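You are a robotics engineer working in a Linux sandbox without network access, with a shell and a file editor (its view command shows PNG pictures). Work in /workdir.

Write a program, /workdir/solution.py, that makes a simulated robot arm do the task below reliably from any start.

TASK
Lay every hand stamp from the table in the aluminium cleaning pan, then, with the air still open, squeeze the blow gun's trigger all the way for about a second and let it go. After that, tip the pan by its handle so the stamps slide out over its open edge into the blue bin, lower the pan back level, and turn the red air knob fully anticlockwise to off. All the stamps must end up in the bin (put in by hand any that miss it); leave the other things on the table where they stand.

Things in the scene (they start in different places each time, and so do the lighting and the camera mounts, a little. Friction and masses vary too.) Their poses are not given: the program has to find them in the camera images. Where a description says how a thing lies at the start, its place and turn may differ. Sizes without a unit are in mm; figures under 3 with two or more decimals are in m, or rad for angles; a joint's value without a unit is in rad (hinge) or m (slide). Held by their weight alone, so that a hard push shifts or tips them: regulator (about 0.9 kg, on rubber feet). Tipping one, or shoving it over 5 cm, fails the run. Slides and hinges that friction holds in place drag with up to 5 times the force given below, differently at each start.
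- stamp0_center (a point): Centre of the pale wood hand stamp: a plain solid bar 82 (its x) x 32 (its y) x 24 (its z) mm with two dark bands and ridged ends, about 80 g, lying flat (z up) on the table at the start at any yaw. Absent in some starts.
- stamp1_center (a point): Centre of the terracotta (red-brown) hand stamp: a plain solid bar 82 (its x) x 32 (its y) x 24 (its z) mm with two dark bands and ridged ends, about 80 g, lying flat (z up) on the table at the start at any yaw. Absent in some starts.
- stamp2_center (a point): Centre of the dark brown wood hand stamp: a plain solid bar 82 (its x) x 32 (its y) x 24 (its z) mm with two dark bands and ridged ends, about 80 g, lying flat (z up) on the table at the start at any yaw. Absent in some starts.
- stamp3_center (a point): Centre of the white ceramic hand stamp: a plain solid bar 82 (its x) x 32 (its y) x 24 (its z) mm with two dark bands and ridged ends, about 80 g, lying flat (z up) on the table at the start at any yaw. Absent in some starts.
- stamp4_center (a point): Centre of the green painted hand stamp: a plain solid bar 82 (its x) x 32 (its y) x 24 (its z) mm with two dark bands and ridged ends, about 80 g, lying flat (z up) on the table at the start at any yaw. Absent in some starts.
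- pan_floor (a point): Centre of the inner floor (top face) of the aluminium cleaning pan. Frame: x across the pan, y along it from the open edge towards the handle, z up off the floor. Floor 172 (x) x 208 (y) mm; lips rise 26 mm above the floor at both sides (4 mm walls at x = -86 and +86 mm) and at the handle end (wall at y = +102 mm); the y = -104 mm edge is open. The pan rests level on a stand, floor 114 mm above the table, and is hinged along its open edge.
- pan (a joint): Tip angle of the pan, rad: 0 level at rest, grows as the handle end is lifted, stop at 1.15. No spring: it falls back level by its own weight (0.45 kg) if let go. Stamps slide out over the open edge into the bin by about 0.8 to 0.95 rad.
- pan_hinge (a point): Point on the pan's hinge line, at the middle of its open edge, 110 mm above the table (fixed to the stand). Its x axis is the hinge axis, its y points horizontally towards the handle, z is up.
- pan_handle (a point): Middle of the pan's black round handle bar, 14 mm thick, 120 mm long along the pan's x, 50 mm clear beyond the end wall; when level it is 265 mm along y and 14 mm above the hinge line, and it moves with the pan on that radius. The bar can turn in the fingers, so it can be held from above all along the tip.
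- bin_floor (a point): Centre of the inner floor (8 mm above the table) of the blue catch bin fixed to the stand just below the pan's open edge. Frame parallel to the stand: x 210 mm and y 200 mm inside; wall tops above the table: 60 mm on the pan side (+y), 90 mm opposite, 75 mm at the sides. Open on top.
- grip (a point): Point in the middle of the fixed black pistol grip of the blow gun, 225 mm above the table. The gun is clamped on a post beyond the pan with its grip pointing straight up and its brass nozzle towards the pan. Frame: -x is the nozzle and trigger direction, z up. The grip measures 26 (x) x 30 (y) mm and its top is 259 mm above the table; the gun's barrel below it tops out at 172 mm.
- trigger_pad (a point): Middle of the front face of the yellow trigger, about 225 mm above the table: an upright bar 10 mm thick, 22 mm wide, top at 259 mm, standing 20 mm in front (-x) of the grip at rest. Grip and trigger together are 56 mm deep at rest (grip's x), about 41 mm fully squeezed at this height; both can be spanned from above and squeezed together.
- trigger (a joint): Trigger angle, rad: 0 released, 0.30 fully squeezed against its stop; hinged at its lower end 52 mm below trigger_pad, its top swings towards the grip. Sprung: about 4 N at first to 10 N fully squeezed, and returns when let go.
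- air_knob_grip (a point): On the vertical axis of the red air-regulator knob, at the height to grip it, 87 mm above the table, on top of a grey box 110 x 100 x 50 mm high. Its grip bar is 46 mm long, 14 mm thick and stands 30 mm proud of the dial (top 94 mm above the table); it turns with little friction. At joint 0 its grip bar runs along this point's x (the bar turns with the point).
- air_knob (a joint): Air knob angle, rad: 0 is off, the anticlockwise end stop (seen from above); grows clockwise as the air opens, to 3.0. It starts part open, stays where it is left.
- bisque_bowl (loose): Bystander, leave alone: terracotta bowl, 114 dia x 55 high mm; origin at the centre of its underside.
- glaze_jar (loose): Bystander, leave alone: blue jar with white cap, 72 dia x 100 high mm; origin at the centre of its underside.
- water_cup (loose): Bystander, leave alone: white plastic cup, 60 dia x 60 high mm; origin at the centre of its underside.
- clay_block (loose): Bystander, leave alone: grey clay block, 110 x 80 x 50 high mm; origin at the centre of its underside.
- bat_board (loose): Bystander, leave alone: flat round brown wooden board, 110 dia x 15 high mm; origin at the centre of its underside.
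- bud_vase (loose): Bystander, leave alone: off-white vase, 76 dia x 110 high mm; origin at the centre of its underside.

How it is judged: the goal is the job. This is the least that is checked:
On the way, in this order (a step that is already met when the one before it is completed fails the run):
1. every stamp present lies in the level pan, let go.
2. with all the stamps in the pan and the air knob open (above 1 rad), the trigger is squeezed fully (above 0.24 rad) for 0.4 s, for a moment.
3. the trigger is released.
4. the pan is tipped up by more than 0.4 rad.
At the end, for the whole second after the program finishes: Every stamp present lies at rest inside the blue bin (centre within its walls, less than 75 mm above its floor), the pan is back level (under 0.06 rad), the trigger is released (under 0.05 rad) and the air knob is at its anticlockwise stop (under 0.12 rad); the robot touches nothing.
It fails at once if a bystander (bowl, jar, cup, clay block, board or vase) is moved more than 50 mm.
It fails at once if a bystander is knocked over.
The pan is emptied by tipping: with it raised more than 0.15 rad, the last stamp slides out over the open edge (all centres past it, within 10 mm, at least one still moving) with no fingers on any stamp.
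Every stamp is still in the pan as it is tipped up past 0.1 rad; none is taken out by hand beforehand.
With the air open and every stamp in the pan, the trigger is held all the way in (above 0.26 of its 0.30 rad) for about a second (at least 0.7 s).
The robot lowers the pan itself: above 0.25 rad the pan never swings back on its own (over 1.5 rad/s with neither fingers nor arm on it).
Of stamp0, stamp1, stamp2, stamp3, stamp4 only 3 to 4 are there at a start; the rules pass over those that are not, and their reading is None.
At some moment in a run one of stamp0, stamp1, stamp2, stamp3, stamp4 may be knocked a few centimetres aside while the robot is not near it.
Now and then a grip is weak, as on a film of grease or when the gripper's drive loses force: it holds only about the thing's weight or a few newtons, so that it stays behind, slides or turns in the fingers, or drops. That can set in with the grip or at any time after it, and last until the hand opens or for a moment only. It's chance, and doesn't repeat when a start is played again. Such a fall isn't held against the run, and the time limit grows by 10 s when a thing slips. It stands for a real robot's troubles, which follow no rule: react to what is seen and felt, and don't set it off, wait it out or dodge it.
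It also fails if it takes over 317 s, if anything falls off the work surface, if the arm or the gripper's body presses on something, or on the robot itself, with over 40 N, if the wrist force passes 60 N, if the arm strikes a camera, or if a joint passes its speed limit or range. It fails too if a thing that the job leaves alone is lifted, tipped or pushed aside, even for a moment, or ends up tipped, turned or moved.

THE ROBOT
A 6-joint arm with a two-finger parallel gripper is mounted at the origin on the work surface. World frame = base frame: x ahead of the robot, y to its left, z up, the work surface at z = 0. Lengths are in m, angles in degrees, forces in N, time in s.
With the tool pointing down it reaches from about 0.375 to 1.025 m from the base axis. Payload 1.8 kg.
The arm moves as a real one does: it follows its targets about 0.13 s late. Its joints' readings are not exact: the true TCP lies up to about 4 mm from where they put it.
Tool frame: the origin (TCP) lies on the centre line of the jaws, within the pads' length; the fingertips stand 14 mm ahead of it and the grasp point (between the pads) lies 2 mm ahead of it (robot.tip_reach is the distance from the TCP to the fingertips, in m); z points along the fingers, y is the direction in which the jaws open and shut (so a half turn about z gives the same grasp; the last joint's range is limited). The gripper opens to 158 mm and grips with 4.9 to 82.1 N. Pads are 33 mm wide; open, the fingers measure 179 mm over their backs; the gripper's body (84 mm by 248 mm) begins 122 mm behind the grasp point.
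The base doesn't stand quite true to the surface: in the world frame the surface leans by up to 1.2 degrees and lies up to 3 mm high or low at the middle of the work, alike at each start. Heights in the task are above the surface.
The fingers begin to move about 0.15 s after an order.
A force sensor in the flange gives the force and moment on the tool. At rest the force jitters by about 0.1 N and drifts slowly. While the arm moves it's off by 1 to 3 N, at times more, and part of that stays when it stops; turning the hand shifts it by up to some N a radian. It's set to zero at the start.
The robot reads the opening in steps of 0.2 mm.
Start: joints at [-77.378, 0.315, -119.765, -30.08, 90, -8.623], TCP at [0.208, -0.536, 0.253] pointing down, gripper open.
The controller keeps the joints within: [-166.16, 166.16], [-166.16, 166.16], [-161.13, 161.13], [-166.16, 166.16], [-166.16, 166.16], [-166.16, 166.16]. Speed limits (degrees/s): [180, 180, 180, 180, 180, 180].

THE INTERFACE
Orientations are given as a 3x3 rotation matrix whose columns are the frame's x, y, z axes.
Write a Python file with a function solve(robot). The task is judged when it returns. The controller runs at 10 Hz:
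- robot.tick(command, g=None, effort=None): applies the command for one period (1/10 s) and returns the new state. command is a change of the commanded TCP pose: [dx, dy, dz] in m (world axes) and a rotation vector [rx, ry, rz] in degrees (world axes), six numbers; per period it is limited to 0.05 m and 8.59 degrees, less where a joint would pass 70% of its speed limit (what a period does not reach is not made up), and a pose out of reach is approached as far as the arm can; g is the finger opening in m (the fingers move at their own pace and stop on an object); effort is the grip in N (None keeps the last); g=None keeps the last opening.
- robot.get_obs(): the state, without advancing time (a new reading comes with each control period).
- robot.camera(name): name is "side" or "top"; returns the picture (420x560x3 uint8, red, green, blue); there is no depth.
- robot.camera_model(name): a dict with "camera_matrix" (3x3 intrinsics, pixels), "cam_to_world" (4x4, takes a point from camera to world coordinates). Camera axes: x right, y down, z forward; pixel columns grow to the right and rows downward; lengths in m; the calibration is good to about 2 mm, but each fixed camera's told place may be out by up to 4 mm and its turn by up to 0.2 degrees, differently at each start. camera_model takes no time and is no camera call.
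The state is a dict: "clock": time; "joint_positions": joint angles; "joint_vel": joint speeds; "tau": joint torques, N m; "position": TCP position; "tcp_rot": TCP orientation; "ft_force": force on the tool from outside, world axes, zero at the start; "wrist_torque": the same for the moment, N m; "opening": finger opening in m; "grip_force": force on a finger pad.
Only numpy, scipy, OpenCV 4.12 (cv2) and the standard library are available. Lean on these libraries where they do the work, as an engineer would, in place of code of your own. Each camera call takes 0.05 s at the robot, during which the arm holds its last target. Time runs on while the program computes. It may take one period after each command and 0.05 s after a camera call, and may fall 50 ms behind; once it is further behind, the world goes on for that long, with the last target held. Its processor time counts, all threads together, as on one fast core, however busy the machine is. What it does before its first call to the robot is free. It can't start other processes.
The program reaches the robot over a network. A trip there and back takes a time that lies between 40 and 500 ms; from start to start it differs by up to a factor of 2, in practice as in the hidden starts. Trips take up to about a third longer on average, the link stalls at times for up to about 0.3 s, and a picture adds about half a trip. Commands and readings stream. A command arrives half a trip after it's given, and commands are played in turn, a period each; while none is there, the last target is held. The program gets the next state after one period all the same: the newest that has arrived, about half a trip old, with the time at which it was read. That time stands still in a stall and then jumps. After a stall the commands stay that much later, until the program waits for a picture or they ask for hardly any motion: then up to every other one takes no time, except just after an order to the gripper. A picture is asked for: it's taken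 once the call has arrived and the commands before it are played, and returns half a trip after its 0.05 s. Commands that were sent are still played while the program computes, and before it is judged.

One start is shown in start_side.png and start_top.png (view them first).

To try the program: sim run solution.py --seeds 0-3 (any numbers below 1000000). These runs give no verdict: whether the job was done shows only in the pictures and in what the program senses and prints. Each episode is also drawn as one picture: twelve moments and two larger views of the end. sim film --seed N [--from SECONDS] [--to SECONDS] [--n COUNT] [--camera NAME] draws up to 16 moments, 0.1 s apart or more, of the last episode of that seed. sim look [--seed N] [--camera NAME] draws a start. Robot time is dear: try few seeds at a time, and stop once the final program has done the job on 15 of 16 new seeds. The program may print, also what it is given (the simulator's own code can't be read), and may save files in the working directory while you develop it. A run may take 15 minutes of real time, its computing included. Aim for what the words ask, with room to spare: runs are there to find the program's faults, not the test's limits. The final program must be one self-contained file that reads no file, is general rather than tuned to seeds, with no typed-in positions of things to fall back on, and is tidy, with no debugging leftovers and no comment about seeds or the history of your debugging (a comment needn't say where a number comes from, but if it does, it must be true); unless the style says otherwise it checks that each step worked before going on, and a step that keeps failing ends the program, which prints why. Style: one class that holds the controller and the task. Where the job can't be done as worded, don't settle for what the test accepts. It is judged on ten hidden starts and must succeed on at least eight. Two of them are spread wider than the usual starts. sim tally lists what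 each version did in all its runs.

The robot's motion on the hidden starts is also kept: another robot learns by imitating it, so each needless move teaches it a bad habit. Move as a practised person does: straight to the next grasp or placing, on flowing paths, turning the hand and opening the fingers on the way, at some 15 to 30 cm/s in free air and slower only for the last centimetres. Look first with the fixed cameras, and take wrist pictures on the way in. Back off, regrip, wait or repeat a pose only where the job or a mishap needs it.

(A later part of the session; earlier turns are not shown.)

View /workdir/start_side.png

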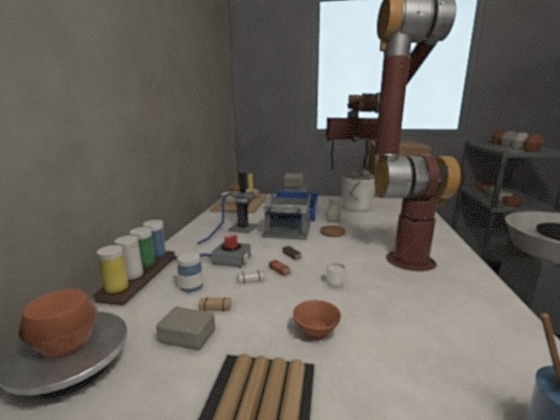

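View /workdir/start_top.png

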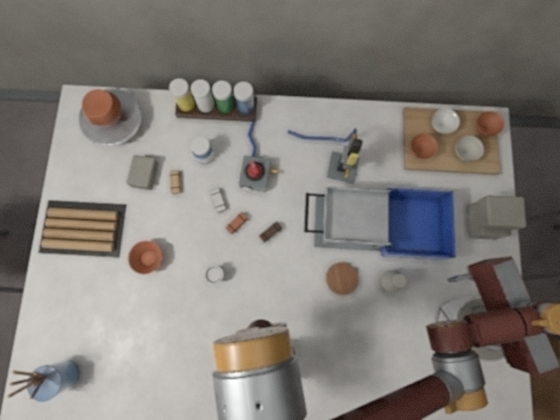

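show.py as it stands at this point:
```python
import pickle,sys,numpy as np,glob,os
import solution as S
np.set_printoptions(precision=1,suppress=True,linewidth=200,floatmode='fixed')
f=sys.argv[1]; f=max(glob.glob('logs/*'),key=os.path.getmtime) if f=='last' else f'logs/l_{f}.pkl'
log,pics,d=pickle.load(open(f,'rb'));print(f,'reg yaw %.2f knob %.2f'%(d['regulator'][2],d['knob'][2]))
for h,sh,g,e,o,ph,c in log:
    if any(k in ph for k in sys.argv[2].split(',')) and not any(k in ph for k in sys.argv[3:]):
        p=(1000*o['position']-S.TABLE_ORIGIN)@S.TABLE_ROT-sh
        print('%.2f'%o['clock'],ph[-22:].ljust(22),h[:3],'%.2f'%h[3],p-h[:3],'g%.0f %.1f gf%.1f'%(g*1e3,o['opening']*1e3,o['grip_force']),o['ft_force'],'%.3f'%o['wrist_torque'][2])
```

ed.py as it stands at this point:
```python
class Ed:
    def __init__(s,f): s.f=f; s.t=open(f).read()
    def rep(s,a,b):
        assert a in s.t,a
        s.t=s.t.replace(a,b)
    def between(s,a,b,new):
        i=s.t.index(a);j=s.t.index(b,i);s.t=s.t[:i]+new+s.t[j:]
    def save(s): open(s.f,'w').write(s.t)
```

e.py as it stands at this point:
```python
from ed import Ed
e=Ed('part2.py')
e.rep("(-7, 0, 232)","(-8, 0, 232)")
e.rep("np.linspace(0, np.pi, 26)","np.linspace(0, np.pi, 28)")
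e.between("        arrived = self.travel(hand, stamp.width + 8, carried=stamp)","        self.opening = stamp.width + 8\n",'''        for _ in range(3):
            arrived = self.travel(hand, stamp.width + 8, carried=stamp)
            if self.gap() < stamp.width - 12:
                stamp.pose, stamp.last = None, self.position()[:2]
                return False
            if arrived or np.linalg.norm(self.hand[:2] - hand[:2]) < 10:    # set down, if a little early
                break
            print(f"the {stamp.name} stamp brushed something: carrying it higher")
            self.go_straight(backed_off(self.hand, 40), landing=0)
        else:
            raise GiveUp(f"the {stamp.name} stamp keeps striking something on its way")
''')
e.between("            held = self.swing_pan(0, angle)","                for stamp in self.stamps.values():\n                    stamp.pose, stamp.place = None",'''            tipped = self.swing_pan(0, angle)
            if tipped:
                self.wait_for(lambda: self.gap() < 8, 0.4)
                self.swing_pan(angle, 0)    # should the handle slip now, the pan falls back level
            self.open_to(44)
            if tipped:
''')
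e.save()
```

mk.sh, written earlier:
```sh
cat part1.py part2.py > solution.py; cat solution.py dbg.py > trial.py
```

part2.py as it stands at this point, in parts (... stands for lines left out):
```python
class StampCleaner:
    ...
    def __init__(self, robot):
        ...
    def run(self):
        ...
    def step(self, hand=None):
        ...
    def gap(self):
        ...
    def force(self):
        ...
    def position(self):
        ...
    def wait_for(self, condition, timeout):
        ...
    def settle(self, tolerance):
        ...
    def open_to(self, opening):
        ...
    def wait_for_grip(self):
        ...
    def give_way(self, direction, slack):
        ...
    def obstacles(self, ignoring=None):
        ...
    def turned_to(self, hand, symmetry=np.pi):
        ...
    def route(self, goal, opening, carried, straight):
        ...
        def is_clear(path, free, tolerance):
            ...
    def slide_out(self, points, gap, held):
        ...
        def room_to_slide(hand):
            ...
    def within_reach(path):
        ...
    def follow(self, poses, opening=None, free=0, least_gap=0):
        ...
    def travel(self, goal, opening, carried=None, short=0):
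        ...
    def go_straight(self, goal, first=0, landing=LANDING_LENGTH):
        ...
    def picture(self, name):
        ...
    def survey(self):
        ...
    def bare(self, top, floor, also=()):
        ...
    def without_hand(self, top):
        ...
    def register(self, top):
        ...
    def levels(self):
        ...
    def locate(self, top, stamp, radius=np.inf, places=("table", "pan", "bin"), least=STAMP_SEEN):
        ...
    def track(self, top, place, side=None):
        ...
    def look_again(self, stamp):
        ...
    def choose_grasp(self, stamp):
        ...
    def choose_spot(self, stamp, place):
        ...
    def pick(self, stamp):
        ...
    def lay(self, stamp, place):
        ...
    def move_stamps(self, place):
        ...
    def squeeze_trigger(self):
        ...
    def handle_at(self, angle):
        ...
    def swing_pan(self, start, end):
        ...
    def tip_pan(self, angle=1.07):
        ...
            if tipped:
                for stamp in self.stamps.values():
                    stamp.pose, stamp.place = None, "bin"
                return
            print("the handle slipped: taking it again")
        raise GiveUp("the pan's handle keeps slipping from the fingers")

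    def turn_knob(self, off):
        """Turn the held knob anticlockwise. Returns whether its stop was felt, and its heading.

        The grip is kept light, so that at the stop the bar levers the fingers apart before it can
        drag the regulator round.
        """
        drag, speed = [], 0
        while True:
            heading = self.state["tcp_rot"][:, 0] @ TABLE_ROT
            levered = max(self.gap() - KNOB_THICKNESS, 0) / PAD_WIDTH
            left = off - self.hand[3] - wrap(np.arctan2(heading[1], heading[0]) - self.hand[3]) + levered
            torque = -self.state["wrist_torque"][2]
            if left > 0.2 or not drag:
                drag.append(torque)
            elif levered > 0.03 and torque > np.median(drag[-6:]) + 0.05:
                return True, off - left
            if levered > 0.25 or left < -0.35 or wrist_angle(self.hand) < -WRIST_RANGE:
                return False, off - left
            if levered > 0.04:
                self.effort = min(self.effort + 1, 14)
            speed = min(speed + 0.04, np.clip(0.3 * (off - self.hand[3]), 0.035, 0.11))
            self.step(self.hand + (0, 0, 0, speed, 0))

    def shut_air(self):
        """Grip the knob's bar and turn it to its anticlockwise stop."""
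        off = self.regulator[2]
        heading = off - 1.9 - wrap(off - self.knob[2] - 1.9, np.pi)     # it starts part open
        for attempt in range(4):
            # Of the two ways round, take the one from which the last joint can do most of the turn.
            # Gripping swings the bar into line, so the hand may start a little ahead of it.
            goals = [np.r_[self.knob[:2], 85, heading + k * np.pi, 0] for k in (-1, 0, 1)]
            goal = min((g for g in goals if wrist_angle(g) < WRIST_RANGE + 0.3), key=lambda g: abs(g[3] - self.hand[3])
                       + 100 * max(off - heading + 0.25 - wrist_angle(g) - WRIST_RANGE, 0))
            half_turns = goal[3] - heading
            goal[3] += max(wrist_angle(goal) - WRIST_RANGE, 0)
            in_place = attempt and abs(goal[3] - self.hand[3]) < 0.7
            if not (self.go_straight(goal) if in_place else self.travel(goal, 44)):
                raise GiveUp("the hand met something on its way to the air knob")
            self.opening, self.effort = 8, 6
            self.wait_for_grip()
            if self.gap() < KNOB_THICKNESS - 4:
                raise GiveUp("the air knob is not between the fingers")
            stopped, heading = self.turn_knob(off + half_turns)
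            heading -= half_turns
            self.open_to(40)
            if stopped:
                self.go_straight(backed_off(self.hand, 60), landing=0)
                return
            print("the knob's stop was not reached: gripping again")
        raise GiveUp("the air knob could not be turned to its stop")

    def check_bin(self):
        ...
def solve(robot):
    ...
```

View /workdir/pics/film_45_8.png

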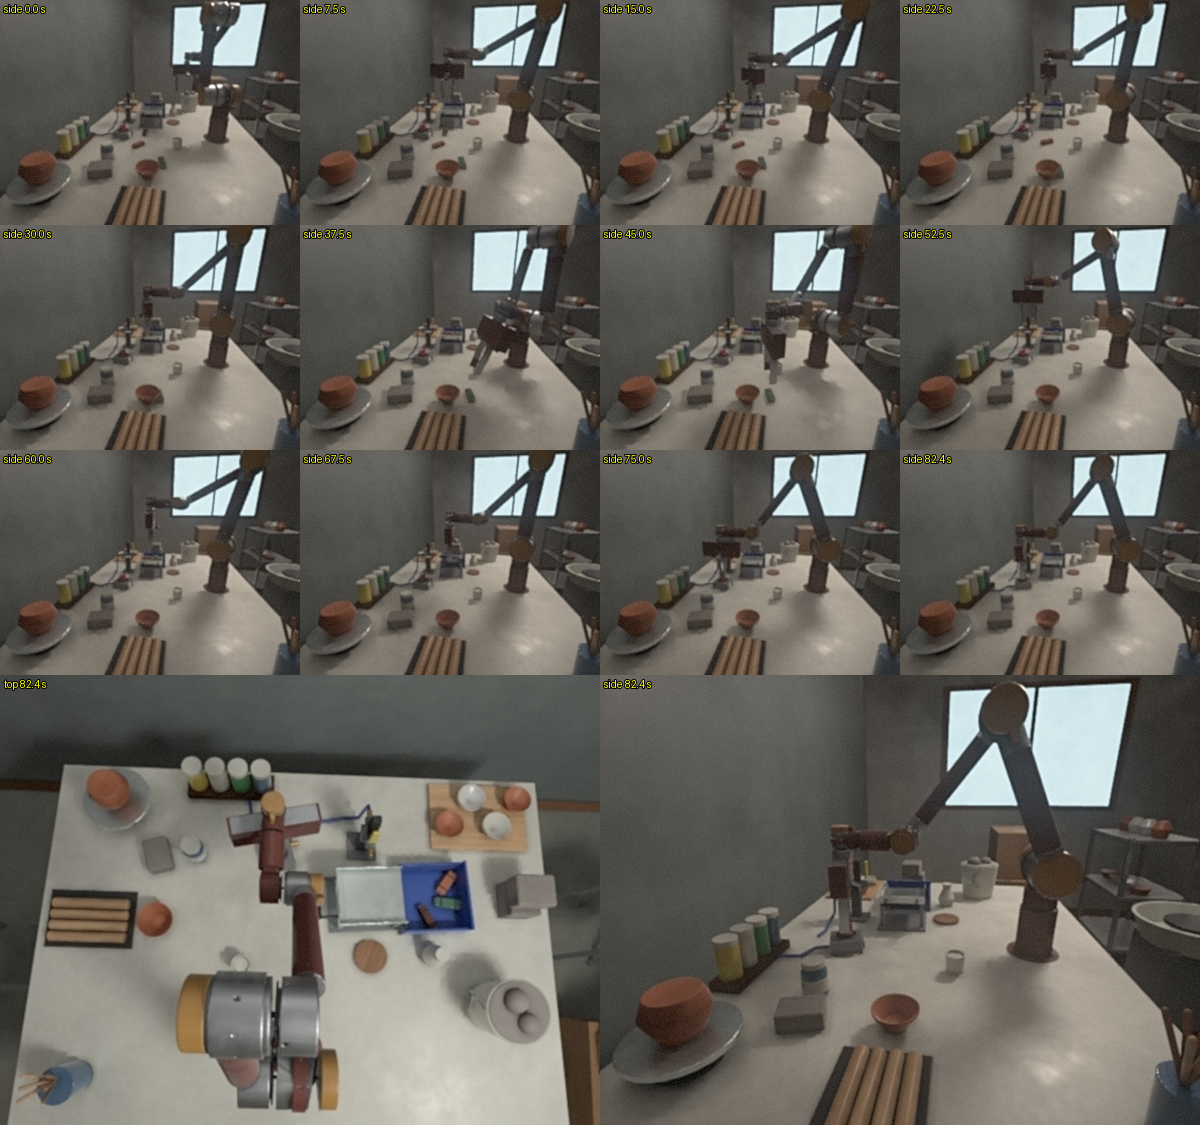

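```bash
cd /workdir && sim tally | tail -3; sim film --seed 8 --from 74 --to 82 --n 4 --camera side; for l in 1494102 1657377 1541243 1710547 1643682; do python3 show.py $l turn_knob | (head -1; tail -9) | cut -c1-130; done
```

```text
version 8, inj.py: 1 runs, on seeds 8; peak wrist force 0 N, highest fall 0 mm, largest shift of a thing to be left alone 0 mm
version 9, inj.py: 1 runs, on seeds 8; peak wrist force 15 N, highest fall 79 mm, largest shift of a thing to be left alone 0 mm
The program as it stands hasn't run.
picture: /workdir/pics/part_2_8.png
logs/l_1494102.pkl reg yaw -0.21 knob 1.41
logs/l_1657377.pkl reg yaw 0.02 knob 0.93
logs/l_1541243.pkl reg yaw -0.14 knob 1.37
logs/l_1710547.pkl reg yaw 0.00 knob 0.63
logs/l_1643682.pkl reg yaw 0.26 knob 1.28
```

```bash
cd /workdir && for l in 1494102 1657377 1541243 1710547 1643682; do python3 show.py $l turn_knob >/tmp/o; (head -1 /tmp/o; tail -9 /tmp/o) | cut -c1-130; done; python3 - <<'E'
import pickle,numpy as np,cv2,util,solution as S
log,pics,d=pickle.load(open('logs/l_1574877.pkl','rb'))
ims=[]
for k,nm in enumerate(('top','side')):
    v=S.make_view(pics[k][1],d['models'][nm]);c=S.project(v,S.at(d['regulator'],(0,0,50)))
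    im=util.crop(pics[k][1],c,90,90,7)
    ims.append(im.copy())
    for s in S.REGULATOR+[S.GAUGE]:
        uv=(S.project(v,S.at(d['regulator'],s[1]))-c+45)*7
        cv2.polylines(im,[uv.round().astype(np.int32)],True,(255,0,0),1)
    ims.append(im)
util.grid(ims[:3],3,'/tmp/a.png')
E
```

View /workdir/pics/part_2_8.png

View /tmp/a.png

```text
logs/l_1494102.pkl reg yaw -0.21 knob 1.41
50.38 hut_air/turn_knob/step [673.4 190.5  85.0] -0.32 [ 1.0 -0.1  0.4] g8 14.3 gf5.9 [1.3 1.0 2.0] -0.105
50.48 hut_air/turn_knob/step [673.4 190.5  85.0] -0.28 [ 1.0 -0.1  0.4] g8 14.3 gf5.9 [2.0 1.8 1.1] -0.089
50.58 hut_air/turn_knob/step [673.4 190.5  85.0] -0.25 [ 1.1 -0.0  0.4] g8 14.3 gf5.9 [2.0 1.9 1.2] -0.087
50.67 hut_air/turn_knob/step [673.4 190.5  85.0] -0.21 [ 1.1 -0.0  0.4] g8 14.1 gf5.9 [1.8 0.7 0.8] -0.091
50.78 hut_air/turn_knob/step [673.4 190.5  85.0] -0.18 [1.0 0.0 0.3] g8 14.1 gf5.9 [2.0 2.6 1.6] -0.106
50.88 hut_air/turn_knob/step [673.4 190.5  85.0] -0.14 [1.0 0.0 0.4] g8 14.1 gf6.0 [1.4 2.2 1.2] -0.094
50.97 hut_air/turn_knob/step [673.4 190.5  85.0] -0.11 [ 1.0 -0.0  0.3] g8 14.1 gf6.0 [1.5 2.1 1.1] -0.092
51.08 hut_air/turn_knob/step [673.4 190.5  85.0] -0.07 [1.0 0.0 0.3] g8 14.8 gf6.2 [0.8 2.4 1.6] -0.268
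51.18 hut_air/turn_knob/step [673.4 190.5  85.0] -0.04 [0.9 0.1 0.3] g8 15.8 gf6.5 [-0.2  2.7  2.4] -0.298
logs/l_1657377.pkl reg yaw 0.02 knob 0.93
40.29 hut_air/turn_knob/step [677.1 173.1  85.0] -0.07 [0.7 0.6 0.3] g8 14.1 gf6.0 [ 1.3  2.0 -1.7] -0.085
40.39 hut_air/turn_knob/step [677.1 173.1  85.0] -0.03 [0.7 0.6 0.3] g8 14.1 gf6.0 [ 1.2  1.6 -1.4] -0.071
40.49 hut_air/turn_knob/step [677.1 173.1  85.0] 0.00 [0.7 0.6 0.3] g8 14.1 gf6.0 [ 1.2  1.2 -1.2] -0.082
40.59 hut_air/turn_knob/step [677.1 173.1  85.0] 0.04 [0.8 0.6 0.3] g8 14.1 gf6.0 [-0.1  1.2 -1.0] -0.079
40.68 hut_air/turn_knob/step [677.1 173.1  85.0] 0.07 [0.7 0.7 0.3] g8 14.1 gf6.0 [-0.2  1.4 -1.0] -0.074
40.79 hut_air/turn_knob/step [677.1 173.1  85.0] 0.11 [0.7 0.7 0.3] g8 14.1 gf6.0 [ 0.1  2.0 -0.8] -0.077
40.88 hut_air/turn_knob/step [677.1 173.1  85.0] 0.14 [0.7 0.8 0.4] g8 14.1 gf6.0 [-0.9  1.7 -0.2] -0.181
40.99 hut_air/turn_knob/step [677.1 173.1  85.0] 0.18 [0.6 0.5 0.3] g8 14.6 gf6.2 [-1.3  0.2  1.2] -0.275
41.09 hut_air/turn_knob/step [677.1 173.1  85.0] 0.21 [0.6 0.3 0.3] g8 15.1 gf6.3 [-2.9  0.9  1.1] -0.280
logs/l_1541243.pkl reg yaw -0.14 knob 1.37
40.76 hut_air/turn_knob/step [627.8 116.8  85.0] -0.21 [0.9 0.5 0.4] g8 14.1 gf6.0 [ 1.1 -1.6  0.6] -0.048
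40.87 hut_air/turn_knob/step [627.8 116.8  85.0] -0.17 [0.9 0.6 0.4] g8 14.1 gf6.0 [ 0.6 -1.7  0.8] -0.022
40.95 hut_air/turn_knob/step [627.8 116.8  85.0] -0.14 [0.8 0.6 0.4] g8 14.1 gf6.0 [ 0.4 -2.0  0.5] -0.002
41.05 hut_air/turn_knob/step [627.8 116.8  85.0] -0.10 [0.8 0.6 0.4] g8 14.1 gf6.0 [ 0.1 -1.8  0.3] -0.014
41.17 hut_air/turn_knob/step [627.8 116.8  85.0] -0.07 [0.9 0.7 0.4] g8 14.1 gf6.0 [ 1.0 -1.1  0.0] -0.032
41.27 hut_air/turn_knob/step [627.8 116.8  85.0] -0.03 [0.8 0.7 0.4] g8 14.1 gf6.0 [-0.7 -1.8  0.8] -0.116
41.37 hut_air/turn_knob/step [627.8 116.8  85.0] 0.00 [0.7 0.5 0.3] g8 14.8 gf6.2 [-1.9 -2.8  2.2] -0.118
41.47 hut_air/turn_knob/step [627.8 116.8  85.0] 0.04 [0.7 0.4 0.3] g8 15.1 gf6.3 [-1.4 -2.4  2.5] -0.125
41.57 hut_air/turn_knob/step [627.8 116.8  85.0] 0.07 [0.7 0.3 0.3] g8 15.5 gf6.4 [-1.9 -3.4  1.9] -0.150
logs/l_1710547.pkl reg yaw 0.00 knob 0.63
41.55 hut_air/turn_knob/step [567.8 184.7  85.0] -0.03 [0.7 0.6 0.0] g8 15.1 gf5.9 [ 5.8 -0.3 -0.7] -0.112
41.64 hut_air/turn_knob/step [567.8 184.7  85.0] 0.00 [ 0.7  0.7 -0.0] g8 15.1 gf5.9 [ 5.6  0.2 -0.8] -0.095
41.75 hut_air/turn_knob/step [567.8 184.7  85.0] 0.04 [0.7 0.8 0.0] g8 15.1 gf5.9 [ 5.6  0.4 -0.5] -0.098
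41.82 hut_air/turn_knob/step [567.8 184.7  85.0] 0.07 [ 0.6  0.8 -0.0] g8 15.1 gf5.9 [ 6.8  0.7 -1.7] -0.102
41.94 hut_air/turn_knob/step [567.8 184.7  85.0] 0.11 [ 0.7  0.8 -0.0] g8 15.1 gf5.9 [ 6.0 -0.2 -0.9] -0.098
42.04 hut_air/turn_knob/step [567.8 184.7  85.0] 0.14 [ 0.6  0.9 -0.0] g8 15.1 gf5.9 [ 6.0 -0.3 -0.8] -0.099
42.15 hut_air/turn_knob/step [567.8 184.7  85.0] 0.18 [0.7 0.9 0.0] g8 15.1 gf5.9 [ 6.4 -0.3 -1.3] -0.098
42.25 hut_air/turn_knob/step [567.8 184.7  85.0] 0.21 [ 0.6  0.9 -0.0] g8 15.1 gf6.1 [6.8 0.1 0.1] -0.161
42.35 hut_air/turn_knob/step [567.8 184.7  85.0] 0.25 [ 0.6  0.5 -0.1] g8 15.5 gf6.3 [ 5.2 -0.8  1.4] -0.217
logs/l_1643682.pkl reg yaw 0.26 knob 1.28
52.31 hut_air/turn_knob/step [614.8  89.8  85.0] 0.14 [0.8 1.8 1.1] g8 14.1 gf6.0 [-1.9  0.4  1.7] -0.258
52.40 hut_air/turn_knob/step [614.8  89.8  85.0] 0.18 [0.8 1.9 1.2] g8 14.1 gf6.0 [-2.7  0.4  2.1] -0.247
52.51 hut_air/turn_knob/step [614.8  89.8  85.0] 0.21 [0.8 2.1 1.2] g8 14.1 gf6.0 [-1.9  0.0  1.2] -0.263
52.61 hut_air/turn_knob/step [614.8  89.8  85.0] 0.25 [0.8 2.3 1.2] g8 14.1 gf6.0 [-2.5 -0.2  2.9] -0.269
52.71 hut_air/turn_knob/step [614.8  89.8  85.0] 0.28 [0.8 2.4 1.2] g8 14.1 gf6.0 [-2.7  0.3  2.1] -0.292
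52.81 hut_air/turn_knob/step [614.8  89.8  85.0] 0.32 [0.8 2.5 1.2] g8 14.1 gf6.0 [-2.9 -0.3  2.4] -0.293
52.88 hut_air/turn_knob/step [614.8  89.8  85.0] 0.35 [0.8 2.5 1.2] g8 14.1 gf6.0 [-3.4  0.4  2.9] -0.313
52.99 hut_air/turn_knob/step [614.8  89.8  85.0] 0.39 [0.7 2.6 1.2] g8 14.3 gf6.1 [-4.0 -0.4  2.1] -0.441
53.10 hut_air/turn_knob/step [614.8  89.8  85.0] 0.42 [0.5 2.6 1.1] g8 15.3 gf6.3 [-5.9 -1.0  3.7] -0.484
```

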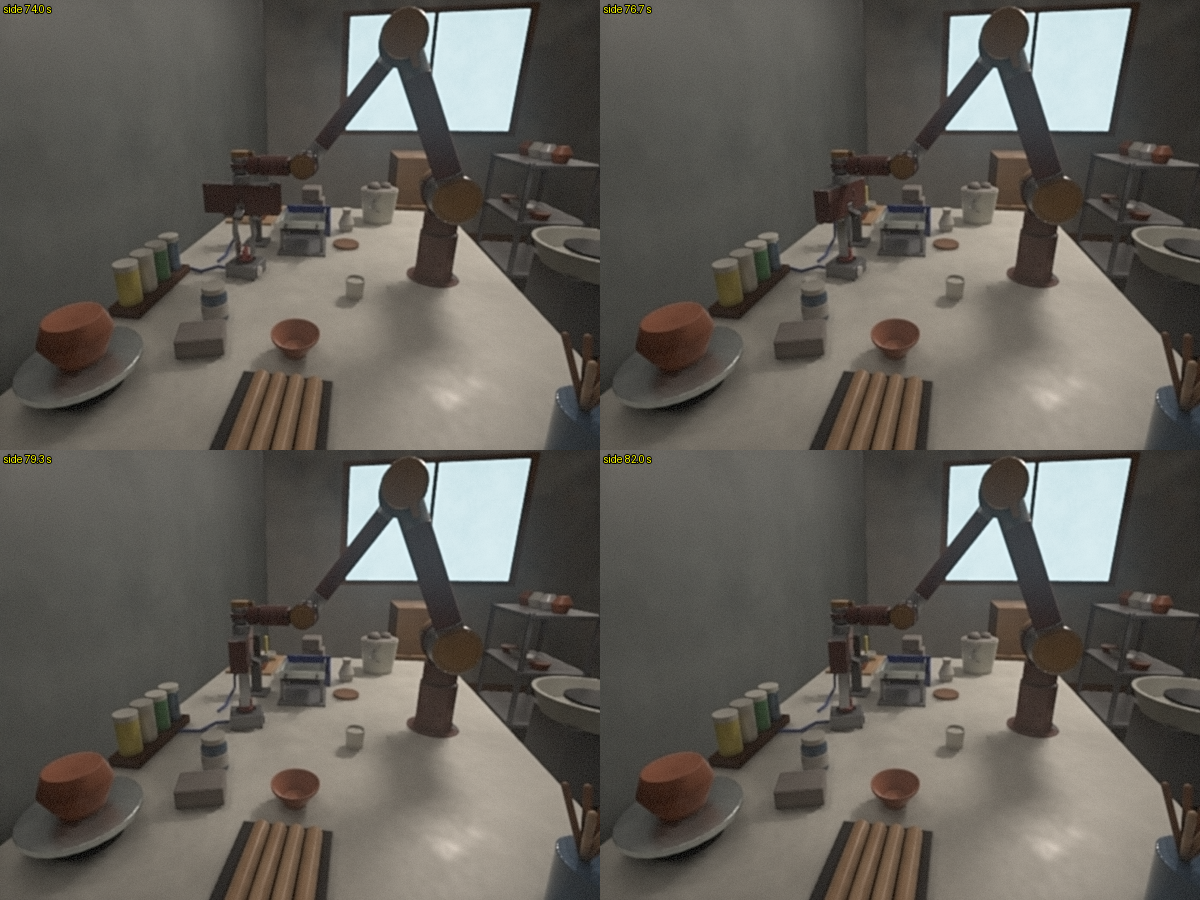

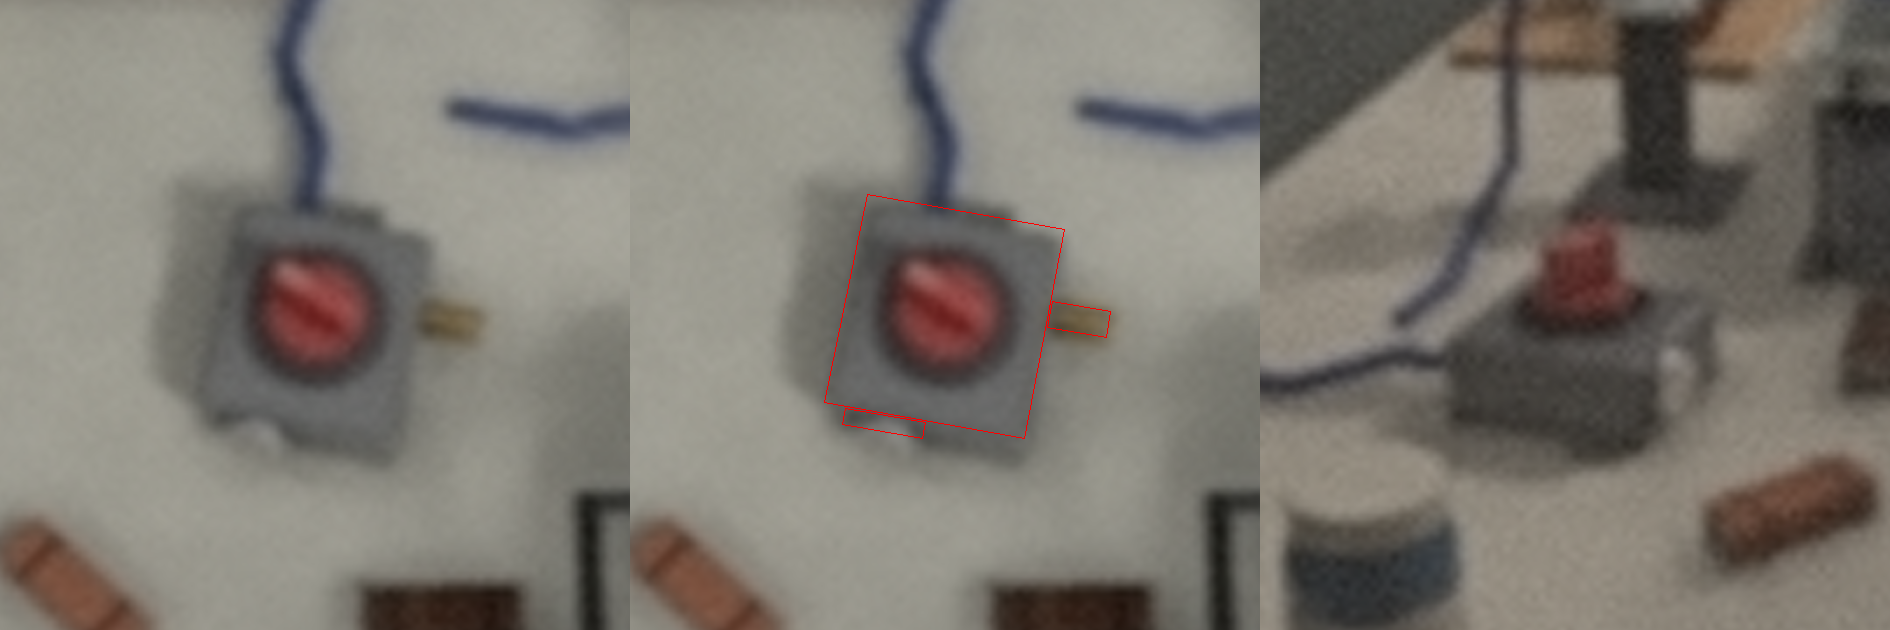

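```bash
cd /workdir && cat > e.py <<'E'
from ed import Ed
e=Ed('part2.py')
e.between("    def turn_knob(self, off):","    def shut_air(self):",'''    def turn_knob(self, off):
        """Turn the held knob anticlockwise. Returns whether it reached its stop, and its heading.

        The grip is kept light and bears down a little, so that at the stop the bar levers the
        fingers apart rather than dragging the regulator round on its feet.
        """
        torques, speed, lowest = [-self.state["wrist_torque"][2]] * 3, 0, self.hand[2] - 4
        while True:
            heading = self.state["tcp_rot"][:, 0] @ TABLE_ROT
            levered = max(self.gap() - KNOB_THICKNESS, 0) / PAD_WIDTH
            left = off - self.hand[3] - wrap(np.arctan2(heading[1], heading[0]) - self.hand[3]) + levered
            torques.append(-self.state["wrist_torque"][2])
            blocked = torques[-1] > np.median(torques[-7:-2]) + 0.07
            if left < -0.15 or blocked and left < (0.2 if levered > 0.03 else 0.08):
                return True, off - left
            if levered > 0.25 or wrist_angle(self.hand) < -WRIST_RANGE:
                return False, off - left
            if levered > 0.04:
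                self.effort = min(self.effort + 1, 14)
            sink = 0.15 * ((self.force() - self.rest)[2] < 6 and self.hand[2] > lowest)
            speed = min(speed + 0.04, np.clip(0.3 * (off - self.hand[3]), 0.03, 0.11))
            self.step(self.hand + (0, 0, -sink, speed, 0))

''')
e.rep("self.knob[:2], 85,","self.knob[:2], 87,")
e.save()
E
python3 e.py; sh mk.sh; python3 show.py 1574877 squeeze,tip_pan travel | cut -c1-120 | awk 'NR<34 || (NR%2==0 && NR<70)'
```

```text
logs/l_1574877.pkl reg yaw -0.15 knob 0.98
52.55 squeeze_trigger/step   [ 666.8 -210.8  232.0] 1.59 [-0.8 -2.0  4.9] g70 96.1 gf0.0 [10.6 10.6  0.5] 0.039
52.64 squeeze_trigger/step   [ 666.8 -210.8  232.0] 1.59 [-0.8 -0.9  0.5] g60 96.1 gf0.0 [10.1 10.3 -0.9] 0.033
52.75 squeeze_trigger/step   [ 666.8 -210.8  232.0] 1.59 [-0.3 -0.4 -0.3] g50 85.8 gf0.0 [ 9.8 10.3 -0.2] 0.041
52.85 squeeze_trigger/step   [ 666.8 -210.8  232.0] 1.59 [-0.5 -0.5  0.2] g40 65.2 gf3.0 [ 4.0 12.6  5.8] -0.040
52.94 squeeze_trigger/step   [ 666.8 -210.8  232.0] 1.59 [-0.5 -0.6  0.1] g30 54.7 gf4.1 [ 3.3 12.0  5.9] -0.044
52.98 squeeze_trigger/step   [ 666.8 -210.8  232.0] 1.59 [-0.7 -0.6 -0.0] g30 52.1 gf4.3 [ 2.7 11.7  5.0] -0.034
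53.15 squeeze_trigger/step   [ 666.8 -210.8  232.0] 1.59 [-0.4 -0.5 -0.6] g30 41.1 gf17.3 [14.0  7.3 -6.3] -0.080
53.25 squeeze_trigger/step   [ 666.8 -210.8  232.0] 1.59 [-0.4 -0.6 -0.5] g55 41.1 gf17.3 [10.0  9.4 -1.7] -0.059
53.35 squeeze_trigger/step   [ 666.8 -210.8  232.0] 1.59 [-0.4 -0.5 -0.6] g55 41.1 gf17.3 [11.1  9.2 -2.5] -0.068
53.45 squeeze_trigger/step   [ 666.8 -210.8  232.0] 1.59 [-0.8 -0.6 -0.6] g55 42.3 gf4.9 [ 3.7 12.1  6.0] -0.001
53.55 squeeze_trigger/step   [ 666.8 -210.8  232.0] 1.59 [-0.3 -0.5  0.0] g55 53.3 gf4.2 [ 4.5 11.5  5.8] -0.007
53.65 squeeze_trigger/step   [ 666.8 -210.8  232.0] 1.59 [-0.4 -0.5  0.0] g30 55.0 gf4.1 [ 3.0 11.6  6.7] -0.005
53.75 squeeze_trigger/step   [ 666.8 -210.8  232.0] 1.59 [-0.5 -0.5  0.1] g30 55.0 gf4.0 [ 3.2 11.1  6.0] -0.023
53.83 squeeze_trigger/step   [ 666.8 -210.8  232.0] 1.59 [-0.6 -0.5  0.0] g30 55.0 gf4.0 [ 2.8 10.9  6.0] -0.018
53.94 squeeze_trigger/step   [ 666.8 -210.8  232.0] 1.59 [-0.3 -0.5 -0.6] g30 40.9 gf18.5 [ 6.4 10.2  1.5] -0.063
54.05 squeeze_trigger/step   [ 666.8 -210.8  232.0] 1.59 [-0.4 -0.5 -0.6] g30 41.1 gf18.2 [11.4  7.8 -3.0] -0.092
54.15 squeeze_trigger/step   [ 666.8 -210.8  232.0] 1.59 [-0.4 -0.5 -0.6] g30 41.1 gf18.1 [ 9.2  8.8 -1.1] -0.058
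54.23 squeeze_trigger/step   [ 666.8 -210.8  232.0] 1.59 [-0.4 -0.5 -0.6] g30 41.1 gf18.2 [ 9.3  8.2 -1.3] -0.058
54.35 squeeze_trigger/step   [ 666.8 -210.8  232.0] 1.59 [-0.4 -0.5 -0.6] g30 41.1 gf18.2 [ 9.8  7.7 -1.2] -0.057
54.44 squeeze_trigger/step   [ 666.8 -210.8  232.0] 1.59 [-0.4 -0.5 -0.7] g30 41.1 gf18.2 [ 9.4  8.6 -1.3] -0.055
54.55 squeeze_trigger/step   [ 666.8 -210.8  232.0] 1.59 [-0.4 -0.5 -0.6] g30 41.1 gf18.2 [ 9.8  7.8 -1.6] -0.054
54.64 squeeze_trigger/step   [ 666.8 -210.8  232.0] 1.59 [-0.4 -0.5 -0.7] g30 41.1 gf18.2 [ 9.3  8.1 -1.9] -0.048
54.75 squeeze_trigger/step   [ 666.8 -210.8  232.0] 1.59 [-0.4 -0.5 -0.6] g30 41.1 gf18.2 [ 9.5  7.8 -1.5] -0.046
54.85 /open_to/wait_for/step [ 666.8 -210.8  232.0] 1.59 [-0.4 -0.5 -0.6] g88 41.1 gf18.2 [ 9.1  7.6 -1.6] -0.047
54.95 /open_to/wait_for/step [ 666.8 -210.8  232.0] 1.59 [-0.4 -0.5 -0.6] g88 41.1 gf18.2 [ 9.1  7.7 -1.6] -0.050
55.04 /open_to/wait_for/step [ 666.8 -210.8  232.0] 1.59 [-0.6 -0.5 -0.7] g88 41.6 gf7.1 [4.3 8.1 5.2] 0.014
55.14 /open_to/wait_for/step [ 666.8 -210.8  232.0] 1.59 [ 0.2 -0.4  0.3] g88 61.9 gf3.0 [6.2 8.0 4.9] 0.091
55.25 /open_to/wait_for/step [ 666.8 -210.8  232.0] 1.59 [ 1.1  2.8 -0.6] g88 84.4 gf0.0 [10.8 10.6 -0.4] 0.040
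57.64 for_grip/wait_for/step [468.5 -55.0 116.0] 0.08 [ 2.9 -0.3 22.7] g0 44.0 gf0.0 [ 9.1  0.1 -0.7] -0.093
57.74 for_grip/wait_for/step [468.5 -55.0 116.0] 0.08 [ 3.9 -0.3 15.6] g0 44.0 gf0.0 [9.2 0.6 1.3] -0.092
57.85 for_grip/wait_for/step [468.5 -55.0 116.0] 0.08 [2.8 0.1 7.1] g0 44.0 gf0.0 [ 8.9 -0.5 -0.7] -0.094
57.95 for_grip/wait_for/step [468.5 -55.0 116.0] 0.08 [0.9 0.4 1.7] g0 44.0 gf0.0 [ 8.1 -0.4 -1.4] -0.078
58.05 for_grip/wait_for/step [468.5 -55.0 116.0] 0.08 [1.1 0.3 0.9] g0 27.7 gf0.0 [8.9 0.6 0.4] -0.084
58.25 tip_pan/swing_pan/step [468.5 -55.0 117.0] 0.08 [ 1.2 -0.0 -0.1] g0 13.4 gf15.0 [ 8.1 -0.1  3.7] -0.162
58.45 tip_pan/swing_pan/step [468.5 -55.6 124.5] 0.08 [ 1.2  0.5 -7.8] g0 13.4 gf15.0 [7.1 0.4 7.4] -0.185
58.65 tip_pan/swing_pan/step [468.6 -57.2 139.2] 0.08 [  1.1   2.2 -22.5] g0 13.4 gf15.0 [8.5 0.5 4.3] -0.171
58.85 tip_pan/swing_pan/step [468.9 -61.1 160.1] 0.08 [  0.6   5.7 -36.5] g0 13.4 gf15.0 [19.4 -3.9 -5.4] -0.112
59.05 tip_pan/swing_pan/step [469.5 -68.4 185.5] 0.08 [  0.1  11.3 -47.0] g30 13.4 gf14.9 [19.9 -5.9 -6.7] -0.057
59.24 tip_pan/swing_pan/step [470.4 -79.9 213.4] 0.08 [ -0.6  19.3 -55.2] g0 13.1 gf15.0 [19.5 -6.1 -6.2] -0.062
59.44 tip_pan/swing_pan/step [471.6 -95.5 241.8] 0.08 [ -5.2  30.7 -62.2] g0 29.4 gf0.0 [ 8.8  0.3 -0.5] -0.086
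59.64 tip_pan/swing_pan/step [ 473.0 -114.5  268.6] 0.08 [ -5.1  38.2 -61.2] g0 15.8 gf0.0 [ 8.8  1.3 -0.7] -0.083
59.84 /open_to/wait_for/step [ 473.8 -125.0  280.8] 0.08 [ -4.2  33.1 -45.2] g44 0.5 gf0.0 [7.6 1.1 0.2] -0.084
60.05 /open_to/wait_for/step [ 473.8 -125.0  280.8] 0.08 [ -2.1  13.4 -17.7] g44 0.5 gf0.0 [ 9.7  0.4 -0.0] -0.082
60.17 /open_to/wait_for/step [ 473.8 -125.0  280.8] 0.08 [-0.0  4.2 -5.6] g44 1.7 gf0.0 [ 9.1 -0.1  0.9] -0.082
60.44 /open_to/wait_for/step [ 473.8 -125.0  280.8] 0.08 [-0.6  1.2 -2.5] g44 43.3 gf0.0 [ 9.4  0.4 -0.5] -0.096
61.84 for_grip/wait_for/step [468.5 -55.0 116.0] 0.08 [ 1.0 -2.8  5.3] g0 44.0 gf0.0 [ 8.3  0.4 -0.5] -0.083
62.03 for_grip/wait_for/step [468.5 -55.0 116.0] 0.08 [ 0.3 -1.2  0.3] g0 31.8 gf0.0 [8.0 0.5 0.2] -0.082
62.25 tip_pan/swing_pan/step [468.5 -55.0 117.0] 0.08 [ 0.9 -0.1 -0.7] g0 13.1 gf15.1 [11.3  0.5 -2.2] -0.268
62.45 tip_pan/swing_pan/step [468.5 -55.6 124.5] 0.08 [ 0.8  0.5 -8.3] g0 13.1 gf15.1 [11.1  0.3 -1.5] -0.274
62.65 tip_pan/swing_pan/step [468.6 -57.2 139.2] 0.08 [  0.5   2.0 -20.3] g0 13.1 gf15.0 [18.8 -1.4 -5.1] -0.170
```

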